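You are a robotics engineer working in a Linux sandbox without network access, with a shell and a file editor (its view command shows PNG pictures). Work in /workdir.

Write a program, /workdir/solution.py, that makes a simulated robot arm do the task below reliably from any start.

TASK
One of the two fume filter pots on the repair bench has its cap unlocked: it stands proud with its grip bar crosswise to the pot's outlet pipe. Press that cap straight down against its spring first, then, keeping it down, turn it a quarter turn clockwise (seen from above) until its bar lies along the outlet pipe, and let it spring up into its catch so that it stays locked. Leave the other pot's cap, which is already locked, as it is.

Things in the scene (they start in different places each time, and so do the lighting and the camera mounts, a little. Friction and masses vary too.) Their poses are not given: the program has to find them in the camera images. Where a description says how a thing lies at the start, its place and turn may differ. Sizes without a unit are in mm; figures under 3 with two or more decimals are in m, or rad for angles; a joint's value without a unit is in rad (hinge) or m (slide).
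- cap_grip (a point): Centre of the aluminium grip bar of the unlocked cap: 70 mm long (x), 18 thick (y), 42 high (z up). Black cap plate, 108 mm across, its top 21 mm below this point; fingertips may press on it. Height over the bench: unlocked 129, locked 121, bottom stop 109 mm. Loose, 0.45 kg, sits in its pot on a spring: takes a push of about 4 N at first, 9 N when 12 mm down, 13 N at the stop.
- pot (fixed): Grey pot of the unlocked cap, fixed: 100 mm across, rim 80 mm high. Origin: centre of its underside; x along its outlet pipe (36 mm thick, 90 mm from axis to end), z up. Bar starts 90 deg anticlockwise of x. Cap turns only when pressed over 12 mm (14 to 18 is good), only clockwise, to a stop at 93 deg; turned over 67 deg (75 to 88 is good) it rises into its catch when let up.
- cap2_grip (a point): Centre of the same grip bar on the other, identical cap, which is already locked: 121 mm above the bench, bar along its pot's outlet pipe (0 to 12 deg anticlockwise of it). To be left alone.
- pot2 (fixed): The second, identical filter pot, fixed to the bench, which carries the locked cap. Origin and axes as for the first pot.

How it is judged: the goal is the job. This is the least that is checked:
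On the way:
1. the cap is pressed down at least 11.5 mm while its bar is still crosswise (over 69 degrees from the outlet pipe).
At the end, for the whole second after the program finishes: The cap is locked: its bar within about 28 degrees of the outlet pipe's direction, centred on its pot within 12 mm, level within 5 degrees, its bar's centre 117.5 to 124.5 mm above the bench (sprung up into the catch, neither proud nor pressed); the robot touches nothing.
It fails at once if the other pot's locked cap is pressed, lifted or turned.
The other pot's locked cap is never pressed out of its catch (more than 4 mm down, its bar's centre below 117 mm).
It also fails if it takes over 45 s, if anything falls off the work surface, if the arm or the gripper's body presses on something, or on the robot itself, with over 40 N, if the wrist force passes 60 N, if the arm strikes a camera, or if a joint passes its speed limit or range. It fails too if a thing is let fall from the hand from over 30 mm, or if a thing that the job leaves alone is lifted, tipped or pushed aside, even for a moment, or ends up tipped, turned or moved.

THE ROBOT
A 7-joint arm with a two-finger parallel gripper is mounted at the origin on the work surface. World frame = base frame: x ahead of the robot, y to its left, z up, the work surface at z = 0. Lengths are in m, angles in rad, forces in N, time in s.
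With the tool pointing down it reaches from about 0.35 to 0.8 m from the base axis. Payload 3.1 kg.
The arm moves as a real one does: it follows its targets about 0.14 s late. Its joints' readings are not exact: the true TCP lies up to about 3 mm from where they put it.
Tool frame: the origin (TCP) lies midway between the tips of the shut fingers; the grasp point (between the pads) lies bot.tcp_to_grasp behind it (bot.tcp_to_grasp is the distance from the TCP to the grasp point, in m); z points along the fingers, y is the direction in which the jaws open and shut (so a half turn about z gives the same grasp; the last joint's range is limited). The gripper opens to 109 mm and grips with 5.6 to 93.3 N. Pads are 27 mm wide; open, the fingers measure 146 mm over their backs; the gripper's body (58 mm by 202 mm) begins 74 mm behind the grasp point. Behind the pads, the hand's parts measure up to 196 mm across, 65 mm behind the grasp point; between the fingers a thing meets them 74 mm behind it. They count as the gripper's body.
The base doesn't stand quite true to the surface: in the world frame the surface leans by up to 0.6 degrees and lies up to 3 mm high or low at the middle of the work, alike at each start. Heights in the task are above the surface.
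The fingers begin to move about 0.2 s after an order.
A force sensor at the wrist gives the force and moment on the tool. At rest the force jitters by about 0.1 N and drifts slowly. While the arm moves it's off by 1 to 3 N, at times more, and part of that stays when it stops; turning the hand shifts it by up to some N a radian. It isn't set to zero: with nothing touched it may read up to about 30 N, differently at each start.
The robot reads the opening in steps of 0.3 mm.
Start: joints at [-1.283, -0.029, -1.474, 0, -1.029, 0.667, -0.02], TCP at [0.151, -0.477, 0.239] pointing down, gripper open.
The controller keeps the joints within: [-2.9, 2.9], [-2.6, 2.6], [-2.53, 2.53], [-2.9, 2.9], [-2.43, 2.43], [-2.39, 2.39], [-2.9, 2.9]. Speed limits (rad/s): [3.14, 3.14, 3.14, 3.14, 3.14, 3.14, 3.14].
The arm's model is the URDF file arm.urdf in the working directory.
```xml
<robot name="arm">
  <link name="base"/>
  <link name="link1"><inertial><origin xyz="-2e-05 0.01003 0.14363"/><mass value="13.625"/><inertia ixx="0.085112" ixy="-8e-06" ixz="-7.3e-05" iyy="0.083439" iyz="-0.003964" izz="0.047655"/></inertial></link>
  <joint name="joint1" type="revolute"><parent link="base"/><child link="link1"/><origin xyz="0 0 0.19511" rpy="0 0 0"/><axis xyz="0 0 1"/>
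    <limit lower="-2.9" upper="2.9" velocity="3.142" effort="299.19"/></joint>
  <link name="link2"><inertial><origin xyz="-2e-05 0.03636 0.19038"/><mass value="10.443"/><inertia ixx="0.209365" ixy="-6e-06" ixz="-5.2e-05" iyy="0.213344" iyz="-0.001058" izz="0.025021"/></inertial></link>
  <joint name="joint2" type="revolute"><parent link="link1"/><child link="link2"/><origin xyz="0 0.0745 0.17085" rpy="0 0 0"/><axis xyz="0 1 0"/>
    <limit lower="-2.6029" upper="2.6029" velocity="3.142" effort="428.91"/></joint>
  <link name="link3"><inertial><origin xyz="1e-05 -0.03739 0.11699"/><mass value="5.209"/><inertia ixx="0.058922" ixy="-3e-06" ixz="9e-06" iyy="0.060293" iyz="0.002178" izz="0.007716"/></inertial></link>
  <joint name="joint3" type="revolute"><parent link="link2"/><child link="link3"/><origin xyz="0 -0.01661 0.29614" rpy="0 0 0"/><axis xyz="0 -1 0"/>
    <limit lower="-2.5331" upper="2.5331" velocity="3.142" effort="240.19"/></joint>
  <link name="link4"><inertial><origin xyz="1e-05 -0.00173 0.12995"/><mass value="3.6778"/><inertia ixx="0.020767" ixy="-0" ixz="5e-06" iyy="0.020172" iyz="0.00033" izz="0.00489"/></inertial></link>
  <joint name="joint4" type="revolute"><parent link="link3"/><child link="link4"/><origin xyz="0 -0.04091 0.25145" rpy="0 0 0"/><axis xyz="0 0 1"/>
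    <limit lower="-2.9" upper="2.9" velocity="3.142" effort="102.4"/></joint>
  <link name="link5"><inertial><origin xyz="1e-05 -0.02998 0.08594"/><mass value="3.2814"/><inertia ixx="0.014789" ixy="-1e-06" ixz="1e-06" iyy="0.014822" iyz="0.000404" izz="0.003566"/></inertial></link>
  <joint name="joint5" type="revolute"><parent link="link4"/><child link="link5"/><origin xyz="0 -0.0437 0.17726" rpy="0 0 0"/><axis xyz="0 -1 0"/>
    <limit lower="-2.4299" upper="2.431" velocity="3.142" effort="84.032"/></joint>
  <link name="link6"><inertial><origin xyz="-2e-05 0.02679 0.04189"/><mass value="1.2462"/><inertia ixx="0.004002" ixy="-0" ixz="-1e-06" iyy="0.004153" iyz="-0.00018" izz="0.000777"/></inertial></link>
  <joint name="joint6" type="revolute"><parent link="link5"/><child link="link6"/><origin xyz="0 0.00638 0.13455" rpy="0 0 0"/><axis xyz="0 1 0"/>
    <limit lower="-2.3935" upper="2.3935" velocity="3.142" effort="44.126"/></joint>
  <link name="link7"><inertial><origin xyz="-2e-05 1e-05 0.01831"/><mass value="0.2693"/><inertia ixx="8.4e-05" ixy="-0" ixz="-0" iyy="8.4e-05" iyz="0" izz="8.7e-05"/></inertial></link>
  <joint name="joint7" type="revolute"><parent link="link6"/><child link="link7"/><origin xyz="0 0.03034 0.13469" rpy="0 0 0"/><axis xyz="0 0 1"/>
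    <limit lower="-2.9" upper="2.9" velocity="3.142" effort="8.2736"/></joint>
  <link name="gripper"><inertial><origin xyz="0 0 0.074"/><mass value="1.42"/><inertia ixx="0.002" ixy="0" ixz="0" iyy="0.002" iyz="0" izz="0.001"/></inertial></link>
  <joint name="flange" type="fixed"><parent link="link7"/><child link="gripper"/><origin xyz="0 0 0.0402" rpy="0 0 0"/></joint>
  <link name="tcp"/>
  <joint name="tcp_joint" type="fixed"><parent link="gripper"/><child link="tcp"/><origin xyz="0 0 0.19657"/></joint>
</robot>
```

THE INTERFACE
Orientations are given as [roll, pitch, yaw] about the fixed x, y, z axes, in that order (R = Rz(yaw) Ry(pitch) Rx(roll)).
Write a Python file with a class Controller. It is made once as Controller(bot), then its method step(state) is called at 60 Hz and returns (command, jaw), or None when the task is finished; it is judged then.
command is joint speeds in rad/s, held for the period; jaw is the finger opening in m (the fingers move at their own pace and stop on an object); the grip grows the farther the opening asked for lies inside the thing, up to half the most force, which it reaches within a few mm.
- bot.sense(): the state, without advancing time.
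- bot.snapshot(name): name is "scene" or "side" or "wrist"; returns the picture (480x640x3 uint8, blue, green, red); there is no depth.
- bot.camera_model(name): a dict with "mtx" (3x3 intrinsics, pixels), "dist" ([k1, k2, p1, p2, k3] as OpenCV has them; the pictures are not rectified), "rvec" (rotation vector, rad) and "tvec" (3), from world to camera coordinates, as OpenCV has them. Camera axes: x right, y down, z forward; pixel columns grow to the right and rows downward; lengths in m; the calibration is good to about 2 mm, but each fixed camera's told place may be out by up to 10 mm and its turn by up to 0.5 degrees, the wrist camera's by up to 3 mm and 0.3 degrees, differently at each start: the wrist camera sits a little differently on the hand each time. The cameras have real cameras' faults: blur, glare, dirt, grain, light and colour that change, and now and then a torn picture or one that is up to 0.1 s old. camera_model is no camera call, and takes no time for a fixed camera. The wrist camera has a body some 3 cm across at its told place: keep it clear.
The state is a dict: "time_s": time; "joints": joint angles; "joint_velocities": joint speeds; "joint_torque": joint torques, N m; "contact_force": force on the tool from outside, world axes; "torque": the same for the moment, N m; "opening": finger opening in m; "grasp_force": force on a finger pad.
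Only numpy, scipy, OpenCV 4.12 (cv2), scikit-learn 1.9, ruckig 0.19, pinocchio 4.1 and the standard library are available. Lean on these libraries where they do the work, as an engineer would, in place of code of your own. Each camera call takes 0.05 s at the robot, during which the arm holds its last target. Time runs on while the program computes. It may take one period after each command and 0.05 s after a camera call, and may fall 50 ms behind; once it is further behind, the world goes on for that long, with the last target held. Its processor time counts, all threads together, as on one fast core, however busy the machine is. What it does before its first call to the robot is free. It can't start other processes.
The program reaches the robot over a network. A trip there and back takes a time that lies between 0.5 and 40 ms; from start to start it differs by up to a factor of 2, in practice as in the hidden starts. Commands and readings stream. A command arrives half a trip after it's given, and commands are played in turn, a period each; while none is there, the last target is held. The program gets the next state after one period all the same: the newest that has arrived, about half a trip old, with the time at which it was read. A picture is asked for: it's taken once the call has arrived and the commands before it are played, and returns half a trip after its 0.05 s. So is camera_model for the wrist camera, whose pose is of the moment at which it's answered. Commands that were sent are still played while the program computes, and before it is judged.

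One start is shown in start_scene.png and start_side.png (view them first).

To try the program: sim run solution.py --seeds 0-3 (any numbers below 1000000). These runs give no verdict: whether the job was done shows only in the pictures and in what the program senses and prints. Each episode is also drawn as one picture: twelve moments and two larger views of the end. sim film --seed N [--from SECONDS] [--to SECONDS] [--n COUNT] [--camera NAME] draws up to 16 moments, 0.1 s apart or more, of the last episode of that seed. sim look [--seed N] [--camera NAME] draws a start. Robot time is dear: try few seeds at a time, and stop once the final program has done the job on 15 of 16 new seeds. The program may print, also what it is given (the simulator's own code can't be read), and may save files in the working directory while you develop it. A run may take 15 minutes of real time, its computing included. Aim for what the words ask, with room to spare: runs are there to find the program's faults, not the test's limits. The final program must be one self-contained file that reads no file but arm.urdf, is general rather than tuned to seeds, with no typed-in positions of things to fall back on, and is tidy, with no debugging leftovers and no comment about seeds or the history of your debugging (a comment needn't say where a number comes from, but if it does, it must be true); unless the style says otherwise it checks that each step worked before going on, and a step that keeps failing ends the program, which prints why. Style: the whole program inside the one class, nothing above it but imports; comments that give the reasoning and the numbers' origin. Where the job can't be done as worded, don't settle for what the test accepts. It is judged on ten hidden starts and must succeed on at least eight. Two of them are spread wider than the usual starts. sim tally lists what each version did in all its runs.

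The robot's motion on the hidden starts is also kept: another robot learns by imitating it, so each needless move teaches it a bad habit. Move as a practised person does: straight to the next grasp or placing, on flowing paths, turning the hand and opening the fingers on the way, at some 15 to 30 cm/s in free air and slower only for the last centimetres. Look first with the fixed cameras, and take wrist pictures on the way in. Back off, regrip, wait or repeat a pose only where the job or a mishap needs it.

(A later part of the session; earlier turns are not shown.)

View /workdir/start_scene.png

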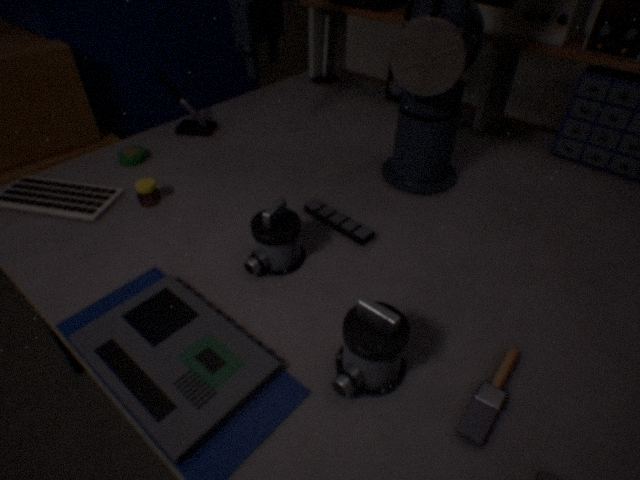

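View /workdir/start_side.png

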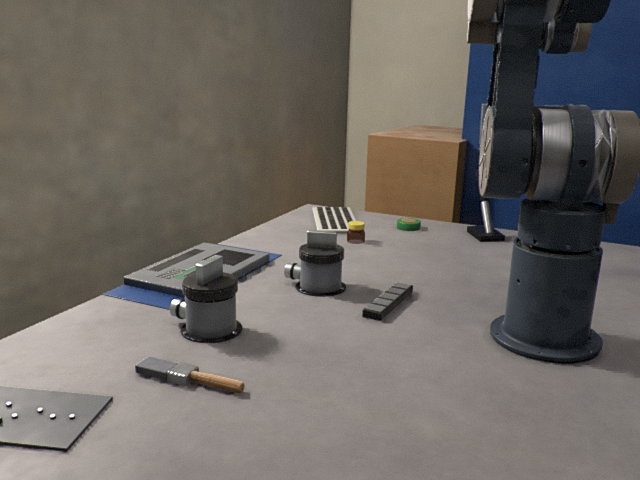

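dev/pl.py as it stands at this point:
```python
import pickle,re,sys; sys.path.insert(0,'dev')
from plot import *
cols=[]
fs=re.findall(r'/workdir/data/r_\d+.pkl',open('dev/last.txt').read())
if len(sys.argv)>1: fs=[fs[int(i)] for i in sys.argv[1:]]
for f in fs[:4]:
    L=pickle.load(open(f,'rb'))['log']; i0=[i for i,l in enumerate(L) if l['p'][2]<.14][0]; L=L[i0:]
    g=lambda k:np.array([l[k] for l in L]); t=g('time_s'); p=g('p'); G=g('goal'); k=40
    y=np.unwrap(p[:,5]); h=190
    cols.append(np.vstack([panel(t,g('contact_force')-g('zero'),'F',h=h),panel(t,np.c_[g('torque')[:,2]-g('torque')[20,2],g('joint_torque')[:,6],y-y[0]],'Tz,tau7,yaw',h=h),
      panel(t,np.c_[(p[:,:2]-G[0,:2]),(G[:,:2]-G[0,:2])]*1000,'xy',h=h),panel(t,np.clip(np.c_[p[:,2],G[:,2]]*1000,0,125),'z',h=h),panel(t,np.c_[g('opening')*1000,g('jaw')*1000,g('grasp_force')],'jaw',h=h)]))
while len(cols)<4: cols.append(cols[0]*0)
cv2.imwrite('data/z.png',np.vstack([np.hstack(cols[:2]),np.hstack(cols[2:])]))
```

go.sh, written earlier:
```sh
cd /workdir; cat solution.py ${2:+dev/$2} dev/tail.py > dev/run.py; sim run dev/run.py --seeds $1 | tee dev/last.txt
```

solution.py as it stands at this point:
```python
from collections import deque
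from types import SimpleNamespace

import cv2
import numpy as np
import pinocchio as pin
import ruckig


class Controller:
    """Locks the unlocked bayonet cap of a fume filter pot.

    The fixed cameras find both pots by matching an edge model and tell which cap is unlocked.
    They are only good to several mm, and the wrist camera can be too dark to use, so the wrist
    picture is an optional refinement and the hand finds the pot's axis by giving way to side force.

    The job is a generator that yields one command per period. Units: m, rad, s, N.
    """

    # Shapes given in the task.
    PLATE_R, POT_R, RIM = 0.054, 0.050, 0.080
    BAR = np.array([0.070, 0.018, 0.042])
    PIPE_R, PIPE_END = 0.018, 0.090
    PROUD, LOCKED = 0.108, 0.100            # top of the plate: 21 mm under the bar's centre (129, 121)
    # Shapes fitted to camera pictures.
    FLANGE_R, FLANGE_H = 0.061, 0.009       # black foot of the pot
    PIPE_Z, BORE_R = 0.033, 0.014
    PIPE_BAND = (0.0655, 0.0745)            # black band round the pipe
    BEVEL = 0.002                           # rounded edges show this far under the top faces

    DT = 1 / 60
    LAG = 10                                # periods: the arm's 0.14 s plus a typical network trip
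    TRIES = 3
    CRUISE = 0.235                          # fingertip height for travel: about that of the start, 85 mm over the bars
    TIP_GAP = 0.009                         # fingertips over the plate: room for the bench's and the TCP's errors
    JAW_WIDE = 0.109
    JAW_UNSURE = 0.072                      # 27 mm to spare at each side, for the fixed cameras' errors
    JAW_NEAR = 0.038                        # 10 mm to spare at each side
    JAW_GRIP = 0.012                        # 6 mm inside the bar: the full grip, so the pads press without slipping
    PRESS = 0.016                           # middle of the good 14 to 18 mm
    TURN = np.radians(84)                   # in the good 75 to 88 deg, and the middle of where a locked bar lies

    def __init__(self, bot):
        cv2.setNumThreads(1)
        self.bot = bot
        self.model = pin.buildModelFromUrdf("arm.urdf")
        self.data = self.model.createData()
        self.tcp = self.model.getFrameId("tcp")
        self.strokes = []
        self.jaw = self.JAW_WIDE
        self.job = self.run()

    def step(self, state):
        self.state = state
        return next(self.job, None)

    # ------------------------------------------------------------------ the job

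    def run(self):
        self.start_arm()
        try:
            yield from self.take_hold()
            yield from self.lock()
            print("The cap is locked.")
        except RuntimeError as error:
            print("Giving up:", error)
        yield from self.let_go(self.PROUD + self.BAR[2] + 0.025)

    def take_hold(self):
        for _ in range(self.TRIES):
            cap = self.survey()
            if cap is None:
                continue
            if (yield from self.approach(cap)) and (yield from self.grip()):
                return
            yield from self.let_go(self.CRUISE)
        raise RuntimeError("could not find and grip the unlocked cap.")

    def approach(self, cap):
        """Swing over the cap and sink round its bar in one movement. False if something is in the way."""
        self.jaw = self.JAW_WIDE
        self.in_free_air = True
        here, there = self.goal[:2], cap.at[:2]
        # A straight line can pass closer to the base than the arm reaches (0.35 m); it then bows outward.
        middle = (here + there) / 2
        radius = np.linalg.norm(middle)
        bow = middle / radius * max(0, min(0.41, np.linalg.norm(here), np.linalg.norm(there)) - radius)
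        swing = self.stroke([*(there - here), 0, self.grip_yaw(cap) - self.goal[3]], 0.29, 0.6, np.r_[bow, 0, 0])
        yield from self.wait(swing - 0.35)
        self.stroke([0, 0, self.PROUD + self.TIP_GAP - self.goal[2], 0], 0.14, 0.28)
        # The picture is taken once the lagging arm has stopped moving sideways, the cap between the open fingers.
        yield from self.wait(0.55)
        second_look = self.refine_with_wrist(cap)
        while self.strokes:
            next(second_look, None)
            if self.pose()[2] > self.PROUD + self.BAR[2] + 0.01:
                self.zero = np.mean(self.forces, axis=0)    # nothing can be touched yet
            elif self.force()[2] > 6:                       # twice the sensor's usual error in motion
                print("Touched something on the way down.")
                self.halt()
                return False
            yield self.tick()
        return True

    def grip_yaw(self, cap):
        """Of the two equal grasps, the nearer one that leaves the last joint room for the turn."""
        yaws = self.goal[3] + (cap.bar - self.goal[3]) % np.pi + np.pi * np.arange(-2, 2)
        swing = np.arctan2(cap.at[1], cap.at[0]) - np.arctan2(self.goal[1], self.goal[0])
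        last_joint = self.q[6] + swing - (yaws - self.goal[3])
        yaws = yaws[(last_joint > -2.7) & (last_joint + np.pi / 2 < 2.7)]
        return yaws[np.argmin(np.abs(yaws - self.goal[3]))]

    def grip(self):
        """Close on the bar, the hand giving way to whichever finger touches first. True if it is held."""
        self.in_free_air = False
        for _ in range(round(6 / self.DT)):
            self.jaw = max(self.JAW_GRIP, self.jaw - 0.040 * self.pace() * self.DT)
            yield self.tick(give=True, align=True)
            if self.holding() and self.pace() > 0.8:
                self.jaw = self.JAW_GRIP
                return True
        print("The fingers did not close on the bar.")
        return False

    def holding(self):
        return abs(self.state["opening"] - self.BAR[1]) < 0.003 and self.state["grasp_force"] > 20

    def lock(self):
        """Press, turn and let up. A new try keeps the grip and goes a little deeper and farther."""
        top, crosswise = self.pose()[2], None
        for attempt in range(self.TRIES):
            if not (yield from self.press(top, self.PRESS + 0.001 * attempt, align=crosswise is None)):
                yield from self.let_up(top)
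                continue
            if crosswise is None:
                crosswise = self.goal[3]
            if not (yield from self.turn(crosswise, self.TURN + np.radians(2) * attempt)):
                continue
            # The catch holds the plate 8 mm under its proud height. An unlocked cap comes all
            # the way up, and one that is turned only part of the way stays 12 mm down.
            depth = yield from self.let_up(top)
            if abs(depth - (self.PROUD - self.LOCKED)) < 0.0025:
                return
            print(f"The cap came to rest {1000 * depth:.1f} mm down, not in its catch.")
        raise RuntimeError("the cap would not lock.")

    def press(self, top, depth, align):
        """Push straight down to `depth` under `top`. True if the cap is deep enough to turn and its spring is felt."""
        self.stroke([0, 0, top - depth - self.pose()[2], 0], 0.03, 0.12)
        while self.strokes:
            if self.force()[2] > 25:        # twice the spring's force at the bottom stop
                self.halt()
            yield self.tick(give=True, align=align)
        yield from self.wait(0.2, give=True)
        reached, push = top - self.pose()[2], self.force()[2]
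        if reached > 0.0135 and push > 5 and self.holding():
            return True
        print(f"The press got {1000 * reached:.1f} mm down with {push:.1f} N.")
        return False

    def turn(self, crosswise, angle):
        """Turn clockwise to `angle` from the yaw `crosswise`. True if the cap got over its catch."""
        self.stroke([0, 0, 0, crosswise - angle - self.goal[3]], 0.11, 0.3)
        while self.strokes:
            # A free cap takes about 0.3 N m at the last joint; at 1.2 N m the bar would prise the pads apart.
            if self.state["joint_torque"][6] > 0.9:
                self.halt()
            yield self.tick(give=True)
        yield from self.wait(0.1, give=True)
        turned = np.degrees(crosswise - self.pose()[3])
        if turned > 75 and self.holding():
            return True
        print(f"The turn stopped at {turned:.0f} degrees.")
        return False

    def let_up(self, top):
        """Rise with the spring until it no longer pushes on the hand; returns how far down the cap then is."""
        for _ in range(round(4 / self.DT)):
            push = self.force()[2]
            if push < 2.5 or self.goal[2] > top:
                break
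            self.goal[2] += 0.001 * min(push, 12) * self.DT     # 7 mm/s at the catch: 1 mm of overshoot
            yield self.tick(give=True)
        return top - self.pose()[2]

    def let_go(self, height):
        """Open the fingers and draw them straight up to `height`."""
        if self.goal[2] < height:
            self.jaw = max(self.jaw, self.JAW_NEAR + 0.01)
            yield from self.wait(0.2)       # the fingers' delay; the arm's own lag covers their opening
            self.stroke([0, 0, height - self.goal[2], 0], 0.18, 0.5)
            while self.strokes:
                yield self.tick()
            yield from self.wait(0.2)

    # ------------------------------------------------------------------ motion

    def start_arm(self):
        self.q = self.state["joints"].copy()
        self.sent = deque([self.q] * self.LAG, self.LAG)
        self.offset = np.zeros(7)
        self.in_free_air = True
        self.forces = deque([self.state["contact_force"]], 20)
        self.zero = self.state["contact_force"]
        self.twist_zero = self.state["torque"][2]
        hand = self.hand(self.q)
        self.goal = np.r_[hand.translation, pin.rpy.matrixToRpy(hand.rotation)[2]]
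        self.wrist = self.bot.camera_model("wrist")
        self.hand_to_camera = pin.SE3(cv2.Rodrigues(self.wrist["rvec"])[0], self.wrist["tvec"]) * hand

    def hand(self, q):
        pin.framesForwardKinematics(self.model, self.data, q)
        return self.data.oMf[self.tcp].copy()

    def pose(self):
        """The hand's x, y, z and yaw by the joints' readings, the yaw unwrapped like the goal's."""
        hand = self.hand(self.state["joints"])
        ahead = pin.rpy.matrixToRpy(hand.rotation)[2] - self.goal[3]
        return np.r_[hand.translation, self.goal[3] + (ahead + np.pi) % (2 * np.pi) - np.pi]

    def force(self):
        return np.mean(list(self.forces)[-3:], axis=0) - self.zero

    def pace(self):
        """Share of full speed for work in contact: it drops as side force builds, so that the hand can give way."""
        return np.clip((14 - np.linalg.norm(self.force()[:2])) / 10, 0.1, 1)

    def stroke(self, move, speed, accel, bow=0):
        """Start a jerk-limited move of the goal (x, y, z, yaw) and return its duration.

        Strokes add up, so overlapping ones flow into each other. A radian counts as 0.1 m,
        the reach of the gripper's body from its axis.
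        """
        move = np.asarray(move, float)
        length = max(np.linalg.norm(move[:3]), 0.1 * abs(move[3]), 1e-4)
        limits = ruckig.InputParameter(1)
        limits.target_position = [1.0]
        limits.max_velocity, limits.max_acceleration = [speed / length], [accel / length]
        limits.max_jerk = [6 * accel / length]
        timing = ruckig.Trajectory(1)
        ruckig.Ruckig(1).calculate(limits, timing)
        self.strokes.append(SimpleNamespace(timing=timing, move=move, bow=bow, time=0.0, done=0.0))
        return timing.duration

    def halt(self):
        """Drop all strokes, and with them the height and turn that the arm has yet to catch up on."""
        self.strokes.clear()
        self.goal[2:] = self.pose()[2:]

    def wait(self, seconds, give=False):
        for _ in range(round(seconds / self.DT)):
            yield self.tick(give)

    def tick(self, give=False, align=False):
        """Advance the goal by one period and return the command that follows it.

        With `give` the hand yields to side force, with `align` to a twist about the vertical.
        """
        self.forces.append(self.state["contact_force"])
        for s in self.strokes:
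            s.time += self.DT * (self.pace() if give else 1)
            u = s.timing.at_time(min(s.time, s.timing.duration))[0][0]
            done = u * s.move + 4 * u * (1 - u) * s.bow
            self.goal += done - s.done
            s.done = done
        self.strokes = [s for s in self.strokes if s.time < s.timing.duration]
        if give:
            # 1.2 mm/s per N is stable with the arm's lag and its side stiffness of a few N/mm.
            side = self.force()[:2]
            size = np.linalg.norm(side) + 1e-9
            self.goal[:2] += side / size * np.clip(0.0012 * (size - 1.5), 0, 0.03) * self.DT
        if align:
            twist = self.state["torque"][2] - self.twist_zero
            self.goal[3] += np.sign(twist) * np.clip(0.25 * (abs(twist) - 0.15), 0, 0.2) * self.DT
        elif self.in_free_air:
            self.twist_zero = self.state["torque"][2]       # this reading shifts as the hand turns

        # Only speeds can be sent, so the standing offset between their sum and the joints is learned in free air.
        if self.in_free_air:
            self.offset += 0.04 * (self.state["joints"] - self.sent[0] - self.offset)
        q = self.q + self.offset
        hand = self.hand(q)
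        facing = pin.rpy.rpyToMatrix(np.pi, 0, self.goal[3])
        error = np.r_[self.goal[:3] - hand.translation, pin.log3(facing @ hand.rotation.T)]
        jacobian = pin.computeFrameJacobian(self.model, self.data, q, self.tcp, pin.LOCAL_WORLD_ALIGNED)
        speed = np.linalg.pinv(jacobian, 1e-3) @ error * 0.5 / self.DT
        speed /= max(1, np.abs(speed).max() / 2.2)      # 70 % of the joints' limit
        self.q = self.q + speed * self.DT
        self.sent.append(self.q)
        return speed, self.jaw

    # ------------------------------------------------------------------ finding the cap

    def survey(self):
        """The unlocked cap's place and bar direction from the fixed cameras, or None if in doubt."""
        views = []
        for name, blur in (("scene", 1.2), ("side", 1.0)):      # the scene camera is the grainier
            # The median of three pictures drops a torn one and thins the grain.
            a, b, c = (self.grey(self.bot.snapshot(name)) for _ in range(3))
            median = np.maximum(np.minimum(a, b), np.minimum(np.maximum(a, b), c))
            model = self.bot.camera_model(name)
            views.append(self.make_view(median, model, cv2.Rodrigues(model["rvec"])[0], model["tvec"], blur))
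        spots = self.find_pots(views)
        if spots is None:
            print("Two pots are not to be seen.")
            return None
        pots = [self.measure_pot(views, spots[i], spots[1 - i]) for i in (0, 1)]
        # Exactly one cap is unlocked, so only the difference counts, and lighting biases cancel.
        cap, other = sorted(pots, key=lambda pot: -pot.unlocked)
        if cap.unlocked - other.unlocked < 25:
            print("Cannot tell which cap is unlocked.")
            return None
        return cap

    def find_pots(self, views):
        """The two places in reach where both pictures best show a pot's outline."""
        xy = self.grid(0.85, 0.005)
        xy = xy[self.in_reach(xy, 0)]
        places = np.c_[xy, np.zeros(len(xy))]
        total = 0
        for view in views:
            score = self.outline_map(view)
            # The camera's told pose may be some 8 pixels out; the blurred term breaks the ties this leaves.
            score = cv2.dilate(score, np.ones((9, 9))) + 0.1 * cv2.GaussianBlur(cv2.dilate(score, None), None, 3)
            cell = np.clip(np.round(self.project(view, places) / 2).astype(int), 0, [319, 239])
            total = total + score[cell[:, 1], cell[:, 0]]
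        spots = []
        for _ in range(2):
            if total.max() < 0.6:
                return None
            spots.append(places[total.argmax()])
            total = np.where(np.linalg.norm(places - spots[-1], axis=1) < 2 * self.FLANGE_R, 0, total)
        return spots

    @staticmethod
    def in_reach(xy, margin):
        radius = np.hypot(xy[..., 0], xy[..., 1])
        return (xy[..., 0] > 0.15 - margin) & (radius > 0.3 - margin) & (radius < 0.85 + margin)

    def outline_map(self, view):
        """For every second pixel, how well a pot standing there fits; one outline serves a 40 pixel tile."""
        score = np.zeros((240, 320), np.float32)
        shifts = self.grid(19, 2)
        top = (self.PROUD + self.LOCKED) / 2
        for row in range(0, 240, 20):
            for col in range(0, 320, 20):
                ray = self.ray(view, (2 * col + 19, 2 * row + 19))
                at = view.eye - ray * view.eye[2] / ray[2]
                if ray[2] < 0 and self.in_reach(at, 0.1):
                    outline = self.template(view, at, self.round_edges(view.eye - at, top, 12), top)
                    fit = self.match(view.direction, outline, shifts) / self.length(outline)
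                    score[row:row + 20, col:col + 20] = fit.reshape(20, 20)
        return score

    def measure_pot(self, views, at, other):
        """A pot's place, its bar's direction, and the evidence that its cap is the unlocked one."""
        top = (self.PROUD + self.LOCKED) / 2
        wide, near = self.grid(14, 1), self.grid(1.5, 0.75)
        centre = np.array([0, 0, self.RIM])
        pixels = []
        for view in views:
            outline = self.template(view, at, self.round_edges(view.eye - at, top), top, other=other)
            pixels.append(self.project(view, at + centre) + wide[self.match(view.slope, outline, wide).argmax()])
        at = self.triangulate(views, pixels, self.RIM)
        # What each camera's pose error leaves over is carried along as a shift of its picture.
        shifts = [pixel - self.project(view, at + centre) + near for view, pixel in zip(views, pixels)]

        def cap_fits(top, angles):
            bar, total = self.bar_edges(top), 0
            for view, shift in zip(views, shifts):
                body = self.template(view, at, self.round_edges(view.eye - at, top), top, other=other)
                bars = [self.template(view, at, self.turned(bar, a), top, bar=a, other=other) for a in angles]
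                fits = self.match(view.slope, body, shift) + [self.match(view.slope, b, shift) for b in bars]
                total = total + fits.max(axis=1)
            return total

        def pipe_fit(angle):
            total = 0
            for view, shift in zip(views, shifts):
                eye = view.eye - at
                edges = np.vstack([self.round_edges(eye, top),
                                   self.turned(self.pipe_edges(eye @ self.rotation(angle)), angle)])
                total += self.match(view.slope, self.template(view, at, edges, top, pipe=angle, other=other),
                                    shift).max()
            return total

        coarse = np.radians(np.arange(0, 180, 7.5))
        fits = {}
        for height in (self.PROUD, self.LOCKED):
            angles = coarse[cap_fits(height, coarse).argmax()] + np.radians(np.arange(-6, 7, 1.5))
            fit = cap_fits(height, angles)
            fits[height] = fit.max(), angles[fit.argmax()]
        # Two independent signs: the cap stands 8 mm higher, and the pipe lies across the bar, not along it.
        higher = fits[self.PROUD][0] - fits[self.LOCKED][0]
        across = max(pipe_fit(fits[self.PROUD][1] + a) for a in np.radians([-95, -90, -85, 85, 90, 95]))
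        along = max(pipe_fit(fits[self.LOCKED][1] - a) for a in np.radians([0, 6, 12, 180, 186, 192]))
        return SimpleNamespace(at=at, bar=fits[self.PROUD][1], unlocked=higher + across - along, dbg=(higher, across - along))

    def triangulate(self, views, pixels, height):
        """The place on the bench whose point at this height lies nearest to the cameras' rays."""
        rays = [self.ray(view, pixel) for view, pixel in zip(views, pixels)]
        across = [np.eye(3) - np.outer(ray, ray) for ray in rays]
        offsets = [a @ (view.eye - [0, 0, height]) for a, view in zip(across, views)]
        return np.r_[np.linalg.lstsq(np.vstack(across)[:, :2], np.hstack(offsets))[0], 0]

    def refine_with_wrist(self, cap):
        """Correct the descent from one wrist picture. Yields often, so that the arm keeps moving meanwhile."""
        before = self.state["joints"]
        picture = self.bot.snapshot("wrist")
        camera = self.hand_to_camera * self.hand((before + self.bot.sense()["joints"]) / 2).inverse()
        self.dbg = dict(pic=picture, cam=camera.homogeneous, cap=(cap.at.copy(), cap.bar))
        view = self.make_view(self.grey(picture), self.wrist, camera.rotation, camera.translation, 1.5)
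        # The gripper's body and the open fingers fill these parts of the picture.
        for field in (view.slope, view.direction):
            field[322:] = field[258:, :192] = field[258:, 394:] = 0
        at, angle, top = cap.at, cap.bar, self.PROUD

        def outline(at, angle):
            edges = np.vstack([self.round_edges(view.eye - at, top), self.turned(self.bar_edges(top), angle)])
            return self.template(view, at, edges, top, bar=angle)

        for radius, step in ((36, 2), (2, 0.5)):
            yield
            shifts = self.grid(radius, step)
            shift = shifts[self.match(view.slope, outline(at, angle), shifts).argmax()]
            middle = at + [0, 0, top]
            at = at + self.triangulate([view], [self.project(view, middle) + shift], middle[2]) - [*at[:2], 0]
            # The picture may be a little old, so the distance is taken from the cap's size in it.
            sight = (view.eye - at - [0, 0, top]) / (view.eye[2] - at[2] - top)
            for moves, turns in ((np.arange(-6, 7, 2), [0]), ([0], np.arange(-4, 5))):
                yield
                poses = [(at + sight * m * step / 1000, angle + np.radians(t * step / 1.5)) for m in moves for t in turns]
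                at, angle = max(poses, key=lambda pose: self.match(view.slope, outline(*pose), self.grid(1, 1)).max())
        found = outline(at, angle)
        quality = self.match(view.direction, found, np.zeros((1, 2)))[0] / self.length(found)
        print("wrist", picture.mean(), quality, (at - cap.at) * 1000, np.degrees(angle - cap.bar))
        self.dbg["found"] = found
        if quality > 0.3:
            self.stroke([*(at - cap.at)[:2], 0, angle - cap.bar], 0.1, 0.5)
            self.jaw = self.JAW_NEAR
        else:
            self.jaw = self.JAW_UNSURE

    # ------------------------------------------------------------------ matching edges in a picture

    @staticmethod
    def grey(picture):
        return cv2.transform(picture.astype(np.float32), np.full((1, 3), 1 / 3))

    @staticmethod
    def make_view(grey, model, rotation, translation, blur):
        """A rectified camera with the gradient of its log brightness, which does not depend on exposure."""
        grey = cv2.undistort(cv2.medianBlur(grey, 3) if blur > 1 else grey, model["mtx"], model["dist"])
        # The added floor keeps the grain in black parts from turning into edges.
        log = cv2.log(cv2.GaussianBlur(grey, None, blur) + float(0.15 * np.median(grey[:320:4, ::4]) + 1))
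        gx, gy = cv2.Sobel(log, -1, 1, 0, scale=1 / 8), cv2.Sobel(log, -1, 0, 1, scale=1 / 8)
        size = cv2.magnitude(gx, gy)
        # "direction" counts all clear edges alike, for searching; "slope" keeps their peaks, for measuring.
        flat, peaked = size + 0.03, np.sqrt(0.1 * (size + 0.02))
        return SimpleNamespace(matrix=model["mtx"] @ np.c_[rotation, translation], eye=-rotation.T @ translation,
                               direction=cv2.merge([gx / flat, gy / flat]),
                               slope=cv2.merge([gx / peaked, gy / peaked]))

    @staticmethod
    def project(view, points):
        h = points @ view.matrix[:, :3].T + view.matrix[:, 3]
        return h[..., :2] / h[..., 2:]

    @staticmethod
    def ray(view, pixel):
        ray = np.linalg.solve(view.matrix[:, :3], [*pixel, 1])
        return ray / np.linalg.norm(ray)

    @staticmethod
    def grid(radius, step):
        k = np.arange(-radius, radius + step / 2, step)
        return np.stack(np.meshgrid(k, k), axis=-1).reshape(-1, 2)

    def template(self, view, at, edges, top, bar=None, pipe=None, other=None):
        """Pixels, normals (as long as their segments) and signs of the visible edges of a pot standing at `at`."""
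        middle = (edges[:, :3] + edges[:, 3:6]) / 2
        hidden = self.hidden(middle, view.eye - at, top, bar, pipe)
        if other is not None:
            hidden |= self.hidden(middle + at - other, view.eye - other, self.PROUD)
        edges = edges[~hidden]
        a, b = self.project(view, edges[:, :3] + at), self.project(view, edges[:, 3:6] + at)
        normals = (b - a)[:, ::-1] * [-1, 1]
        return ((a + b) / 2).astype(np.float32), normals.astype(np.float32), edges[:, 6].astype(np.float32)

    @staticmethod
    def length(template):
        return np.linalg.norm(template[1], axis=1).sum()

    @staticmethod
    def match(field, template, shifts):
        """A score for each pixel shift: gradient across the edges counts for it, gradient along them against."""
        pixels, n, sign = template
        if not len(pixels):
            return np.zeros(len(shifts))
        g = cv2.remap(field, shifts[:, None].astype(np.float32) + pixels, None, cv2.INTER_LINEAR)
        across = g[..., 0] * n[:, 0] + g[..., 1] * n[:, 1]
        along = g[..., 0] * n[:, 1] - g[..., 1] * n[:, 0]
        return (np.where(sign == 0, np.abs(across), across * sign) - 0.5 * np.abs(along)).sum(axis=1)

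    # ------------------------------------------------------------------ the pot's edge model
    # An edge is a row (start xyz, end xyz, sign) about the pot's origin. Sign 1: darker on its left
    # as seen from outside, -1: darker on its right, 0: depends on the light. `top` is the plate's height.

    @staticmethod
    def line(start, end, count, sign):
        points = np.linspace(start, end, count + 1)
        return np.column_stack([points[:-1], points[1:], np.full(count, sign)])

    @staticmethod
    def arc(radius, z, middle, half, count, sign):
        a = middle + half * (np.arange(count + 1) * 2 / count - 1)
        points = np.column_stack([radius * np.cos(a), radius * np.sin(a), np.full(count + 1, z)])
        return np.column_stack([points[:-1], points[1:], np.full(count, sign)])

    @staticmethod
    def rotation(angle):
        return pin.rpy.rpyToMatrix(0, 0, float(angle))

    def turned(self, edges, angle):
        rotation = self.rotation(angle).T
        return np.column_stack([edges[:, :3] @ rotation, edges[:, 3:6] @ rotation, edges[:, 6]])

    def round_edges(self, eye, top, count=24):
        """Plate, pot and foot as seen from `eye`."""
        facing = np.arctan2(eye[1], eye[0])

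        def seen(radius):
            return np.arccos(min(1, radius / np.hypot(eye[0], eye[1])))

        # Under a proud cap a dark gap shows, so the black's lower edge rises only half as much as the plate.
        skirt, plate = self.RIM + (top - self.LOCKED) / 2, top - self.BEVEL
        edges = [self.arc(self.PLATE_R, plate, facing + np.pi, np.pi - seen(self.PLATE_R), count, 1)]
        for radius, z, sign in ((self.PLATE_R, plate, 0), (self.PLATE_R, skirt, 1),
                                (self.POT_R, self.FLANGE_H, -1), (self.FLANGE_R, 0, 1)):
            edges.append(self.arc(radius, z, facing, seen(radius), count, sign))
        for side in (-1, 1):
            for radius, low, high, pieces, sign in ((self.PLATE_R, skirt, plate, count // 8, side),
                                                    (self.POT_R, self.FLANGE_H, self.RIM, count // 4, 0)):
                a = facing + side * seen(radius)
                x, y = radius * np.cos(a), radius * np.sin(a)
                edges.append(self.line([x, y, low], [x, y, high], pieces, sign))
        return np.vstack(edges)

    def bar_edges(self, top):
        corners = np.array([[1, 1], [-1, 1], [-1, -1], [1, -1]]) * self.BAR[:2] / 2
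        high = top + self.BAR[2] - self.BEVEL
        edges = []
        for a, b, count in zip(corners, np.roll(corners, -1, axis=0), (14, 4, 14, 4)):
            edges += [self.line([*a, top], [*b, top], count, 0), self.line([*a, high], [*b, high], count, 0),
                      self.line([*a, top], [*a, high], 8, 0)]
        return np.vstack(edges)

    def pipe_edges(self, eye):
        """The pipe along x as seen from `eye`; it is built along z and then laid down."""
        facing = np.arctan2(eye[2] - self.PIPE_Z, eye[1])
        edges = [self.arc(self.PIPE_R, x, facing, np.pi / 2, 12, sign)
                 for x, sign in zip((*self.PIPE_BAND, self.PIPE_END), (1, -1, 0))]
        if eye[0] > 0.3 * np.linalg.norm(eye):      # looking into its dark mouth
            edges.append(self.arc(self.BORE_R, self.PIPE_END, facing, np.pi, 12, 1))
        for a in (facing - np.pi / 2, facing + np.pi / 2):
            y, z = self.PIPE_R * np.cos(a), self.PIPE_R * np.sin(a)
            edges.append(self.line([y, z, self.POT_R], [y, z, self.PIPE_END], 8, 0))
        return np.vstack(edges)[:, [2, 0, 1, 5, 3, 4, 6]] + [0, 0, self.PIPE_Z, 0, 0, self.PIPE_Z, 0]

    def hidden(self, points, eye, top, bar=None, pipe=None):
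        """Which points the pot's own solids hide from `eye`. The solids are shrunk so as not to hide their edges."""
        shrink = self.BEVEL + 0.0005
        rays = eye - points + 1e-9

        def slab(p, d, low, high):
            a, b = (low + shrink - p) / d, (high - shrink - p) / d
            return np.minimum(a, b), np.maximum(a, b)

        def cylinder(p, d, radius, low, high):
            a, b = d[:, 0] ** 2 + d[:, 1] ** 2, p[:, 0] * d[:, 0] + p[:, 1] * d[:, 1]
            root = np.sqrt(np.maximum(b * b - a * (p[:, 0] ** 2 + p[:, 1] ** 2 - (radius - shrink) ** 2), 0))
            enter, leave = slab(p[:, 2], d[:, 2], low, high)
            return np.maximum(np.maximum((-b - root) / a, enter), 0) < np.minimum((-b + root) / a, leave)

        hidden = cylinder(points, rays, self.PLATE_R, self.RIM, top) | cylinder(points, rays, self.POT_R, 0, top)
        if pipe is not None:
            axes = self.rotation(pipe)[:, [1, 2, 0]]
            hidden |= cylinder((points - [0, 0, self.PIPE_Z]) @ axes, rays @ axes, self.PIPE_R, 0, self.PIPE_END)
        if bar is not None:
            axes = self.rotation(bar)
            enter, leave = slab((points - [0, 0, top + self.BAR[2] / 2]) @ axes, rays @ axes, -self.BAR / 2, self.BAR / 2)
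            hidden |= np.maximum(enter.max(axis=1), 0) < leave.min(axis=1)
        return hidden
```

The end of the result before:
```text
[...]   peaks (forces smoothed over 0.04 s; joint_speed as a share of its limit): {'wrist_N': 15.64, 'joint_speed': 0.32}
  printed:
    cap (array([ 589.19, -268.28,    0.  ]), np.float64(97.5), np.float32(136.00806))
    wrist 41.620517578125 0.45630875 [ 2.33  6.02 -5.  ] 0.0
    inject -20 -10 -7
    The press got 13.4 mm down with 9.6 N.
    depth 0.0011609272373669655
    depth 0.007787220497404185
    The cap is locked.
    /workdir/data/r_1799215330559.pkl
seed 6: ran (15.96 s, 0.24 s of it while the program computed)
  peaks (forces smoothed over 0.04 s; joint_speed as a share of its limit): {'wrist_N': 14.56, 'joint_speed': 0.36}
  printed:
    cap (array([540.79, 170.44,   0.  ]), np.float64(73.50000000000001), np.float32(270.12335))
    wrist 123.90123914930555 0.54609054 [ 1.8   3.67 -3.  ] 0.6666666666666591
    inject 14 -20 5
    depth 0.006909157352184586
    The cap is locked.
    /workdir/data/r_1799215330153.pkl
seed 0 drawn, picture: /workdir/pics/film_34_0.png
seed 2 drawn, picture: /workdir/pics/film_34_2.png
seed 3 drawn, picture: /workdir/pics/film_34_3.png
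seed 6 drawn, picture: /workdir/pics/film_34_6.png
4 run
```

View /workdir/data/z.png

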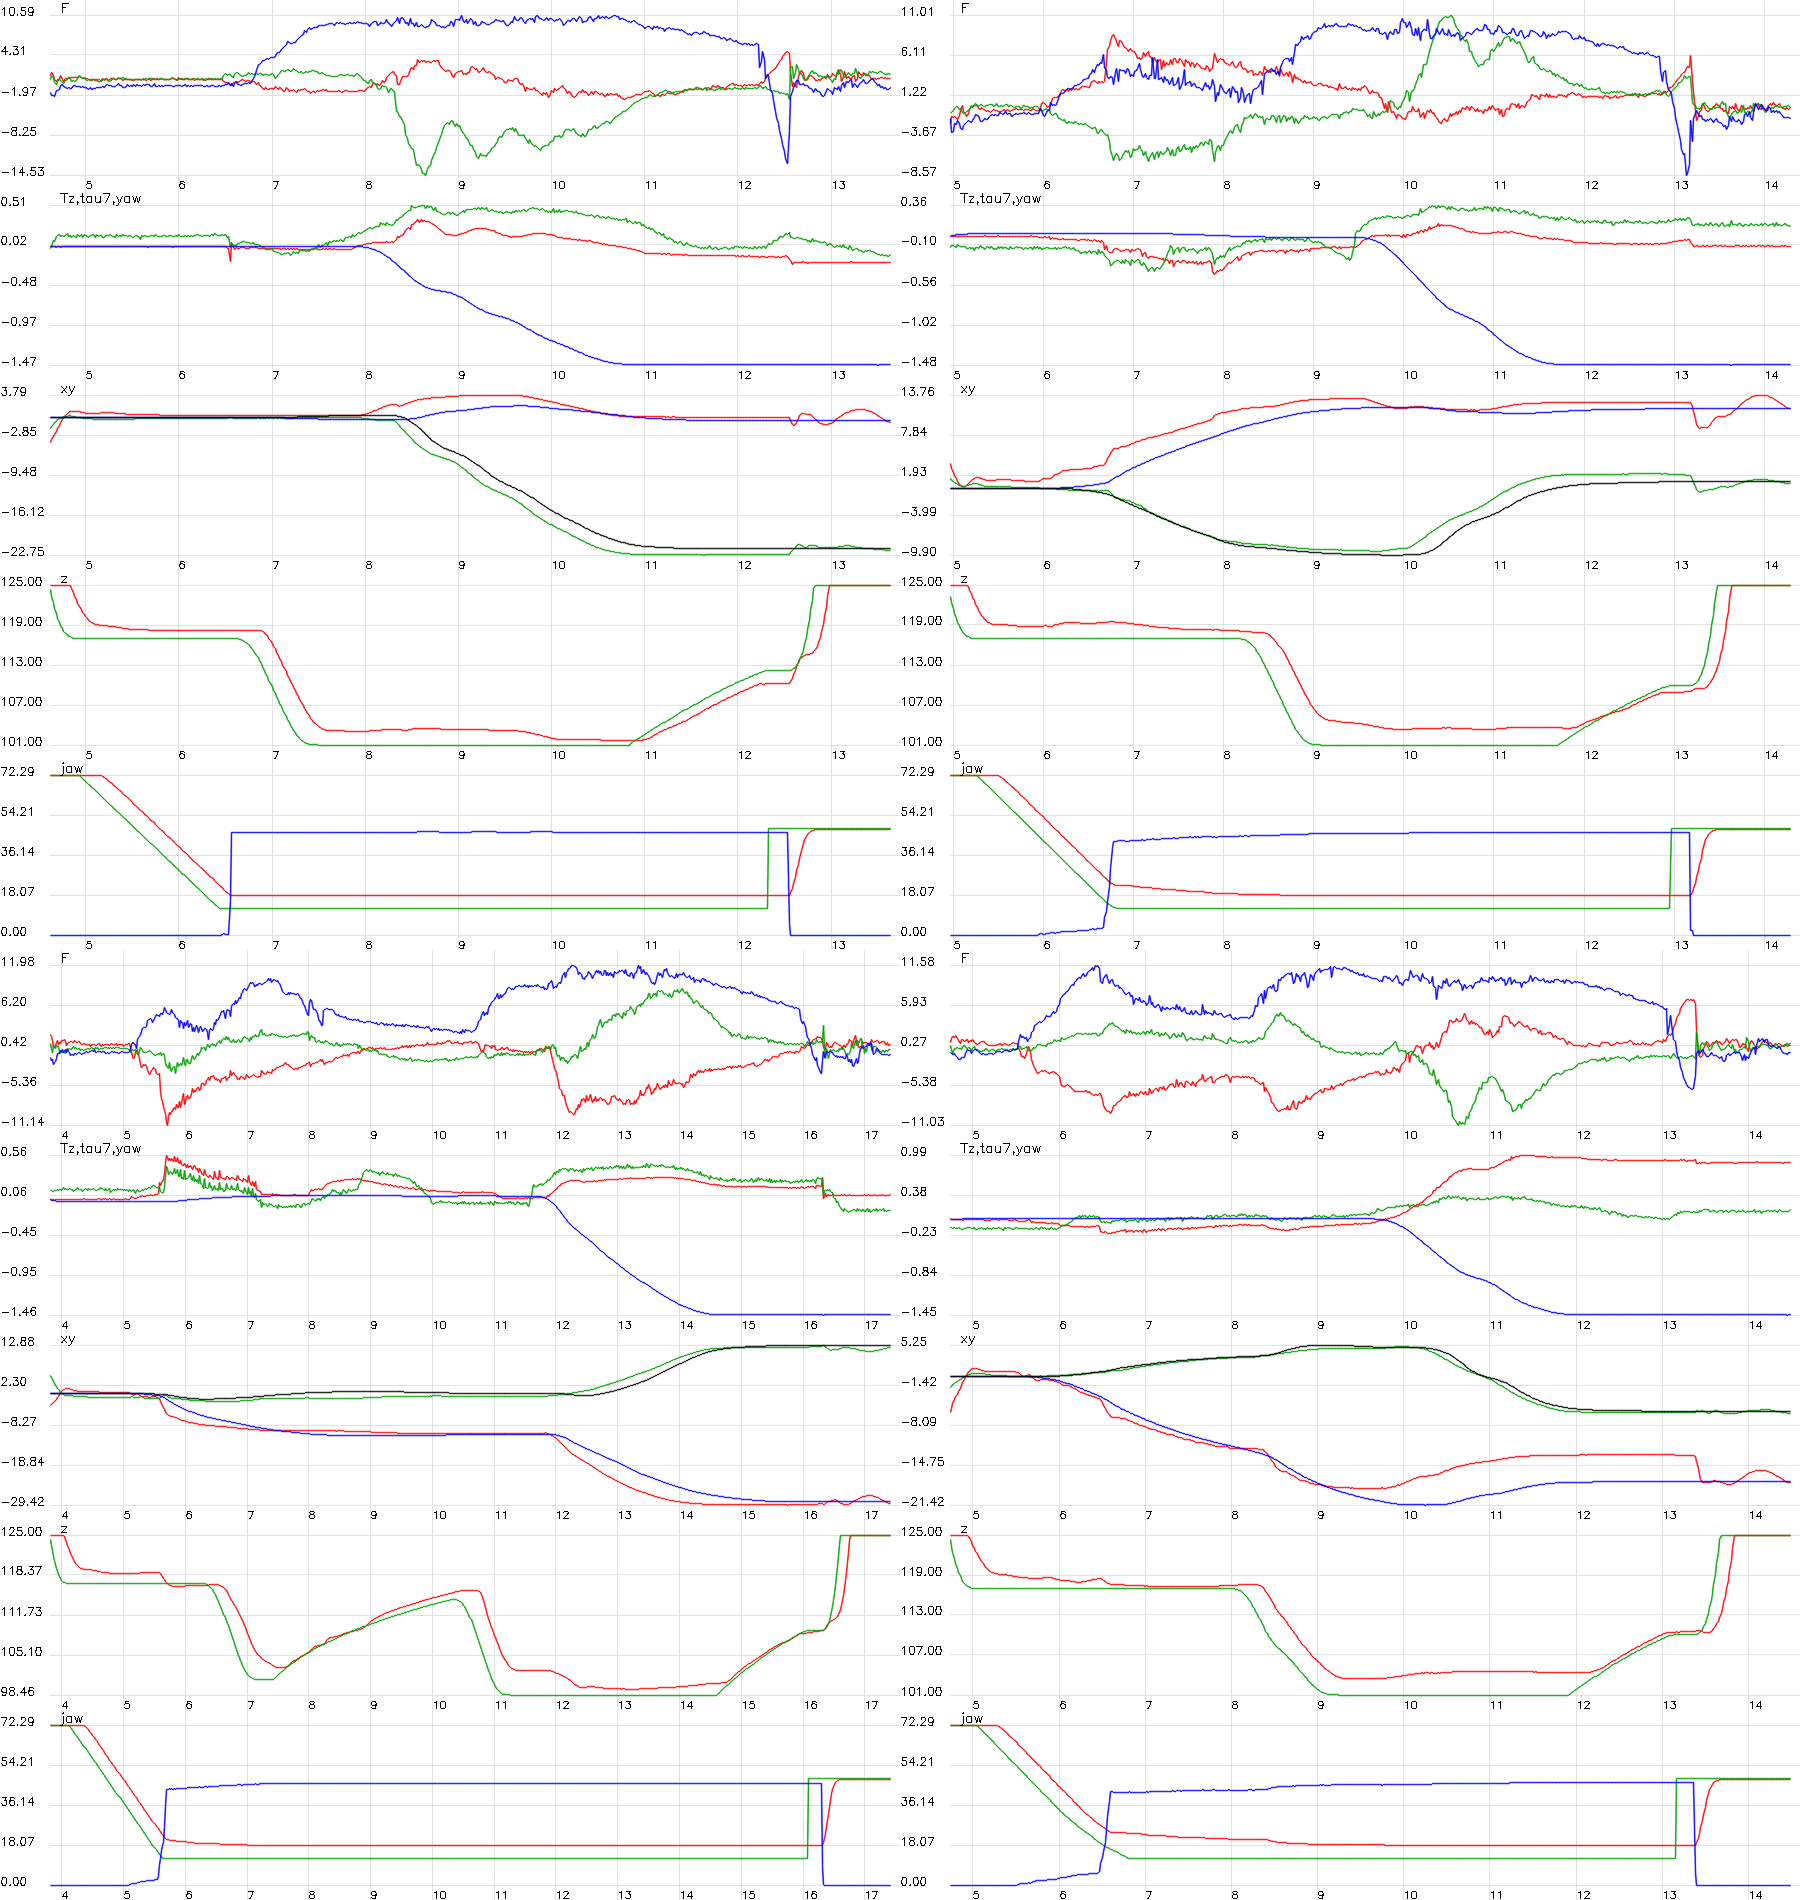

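```bash
cd /workdir; python - <<'E'
s=open('solution.py').read()
a=s.index("        for _ in range(round(6 / self.DT)):"); b=s.index('        print("The fingers did not')
s=s[:a]+'''        touched = False
        for _ in range(round(6 / self.DT)):
            # The sensor is true only at rest, so its side force is zeroed again until a pad touches.
            touched = touched or self.state["grasp_force"] > 0.2
            if not touched:
                self.zero[:2] = np.mean(list(self.forces)[-8:], axis=0)[:2]
            # A few N tilt the loose cap, so the fingers slow from 40 mm/s to let the hand get centred.
            side = np.linalg.norm(self.force()[:2])
            self.jaw = max(self.JAW_GRIP, self.jaw - 0.040 * max(0.2, 1 - touched * side / 4) * self.DT)
            yield self.tick(give=touched, align=touched)
            if self.holding() and side < 4:
                self.jaw = self.JAW_GRIP
                return True
'''+s[b:]
a=s.index("        while self.strokes:\n            if self.force()[2] > 25"); b=s.index("        reached, push =")
s=s[:a]+'''        # The arm gives 1 to 3 mm under the load, so the goal creeps on (4 mm at most) until the joints show the depth.
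        floor = top - depth - 0.004
        while self.strokes or (top - self.pose()[2] < depth - 0.001 and self.goal[2] > floor):
            if self.force()[2] > 25:        # twice the spring's force at the bottom stop
                self.halt()
                break
            if not self.strokes:
                self.goal[2] -= 0.005 * self.DT
            yield self.tick(give=True, align=align)
'''+s[b:]
s=s.replace('''            yield self.tick(give=True)
        return top - self.pose()[2]''','''            yield self.tick(give=True)
        self.goal[2] = min(self.goal[2], self.pose()[2])        # no pulling on the catch
        return top - self.pose()[2]''')
a=s.index("    def pace(self)"); b=s.index("    def stroke(")
s=s[:a]+s[b:]
s=s.replace('''        for s in self.strokes:
            s.time += self.DT * (self.pace() if give else 1)
''','''        side = self.force()[:2]
        size = np.linalg.norm(side) + 1e-9
        # Off the pot's axis the turn builds side force; slowing down gives the hand time to follow.
        pace = np.clip((24 - size) / 20, 0.2, 1) if give else 1
        for s in self.strokes:
            s.time += self.DT * pace
''')
a=s.index("            # 1.2 mm/s per N"); b=s.index("        if align:")
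s=s[:a]+'''            # m/s per N. One finger only tilts the cap on its spring; the gripped cap is stiffer (a few N/mm),
            # and the arm's lag then allows less. Under 1 N the reading is mostly error.
            gain = 0.0015 if self.state["grasp_force"] > 10 else 0.004
            self.goal[:2] += side / size * np.clip(gain * (size - 1), 0, 0.03) * self.DT
'''+s[b:]
s=s.replace('self.zero = self.state["contact_force"]\n','self.zero = self.state["contact_force"].copy()\n')
open('solution.py','w').write(s)
E
bash dev/go.sh 0,2,3,6 stress.py; python dev/pl.py
```

View /workdir/data/z.png

```text
seed 0: ran (14.39 s, 0.24 s of it while the program computed)
  peaks (forces smoothed over 0.04 s; joint_speed as a share of its limit): {'wrist_N': 17.51, 'joint_speed': 0.33}
  printed:
    cap (array([566.36, 111.55,   0.  ]), np.float64(40.5), np.float32(173.15784))
    wrist 141.67399848090278 0.5846525 [ 6.87 -2.14 -2.  ] 0.999999999999995
    inject 20 0 0
    depth 0.008071976219387295
    The cap is locked.
    /workdir/data/r_1799215378931.pkl
seed 2: ran (16.27 s, 0.26 s of it while the program computed)
  peaks (forces smoothed over 0.04 s; joint_speed as a share of its limit): {'wrist_N': 14.66, 'joint_speed': 0.36}
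  printed:
    cap (array([599.5 , 205.91,   0.  ]), np.float64(43.5), np.float32(127.015564))
    wrist 100.33058159722222 0.55942434 [ -5.06 -13.25  -6.  ] 4.333333333333335
    inject -12 18 6
    depth 0.009496796286873305
    The cap is locked.
    /workdir/data/r_1799215380459.pkl
seed 3: ran (14.58 s, 0.23 s of it while the program computed)
  peaks (forces smoothed over 0.04 s; joint_speed as a share of its limit): {'wrist_N': 15.27, 'joint_speed': 0.31}
  printed:
    cap (array([ 589.19, -268.28,    0.  ]), np.float64(97.5), np.float32(136.00806))
    wrist 41.620517578125 0.45630875 [ 2.33  6.02 -5.  ] 0.0
    inject -20 -10 -7
    depth 0.00950770256769956
    The cap is locked.
    /workdir/data/r_1799215378329.pkl
seed 6: ran (16.21 s, 0.24 s of it while the program computed)
  peaks (forces smoothed over 0.04 s; joint_speed as a share of its limit): {'wrist_N': 14.07, 'joint_speed': 0.35}
  printed:
    cap (array([540.79, 170.44,   0.  ]), np.float64(73.50000000000001), np.float32(270.12335))
    wrist 123.90123914930555 0.54609054 [ 1.8   3.67 -3.  ] 0.6666666666666591
    inject 14 -20 5
    depth 0.009223366617515633
    The cap is locked.
    /workdir/data/r_1799215383400.pkl
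seed 0 drawn, picture: /workdir/pics/film_38_0.png
seed 2 drawn, picture: /workdir/pics/film_38_2.png
seed 3 drawn, picture: /workdir/pics/film_38_3.png
seed 6 drawn, picture: /workdir/pics/film_38_6.png
4 run
```

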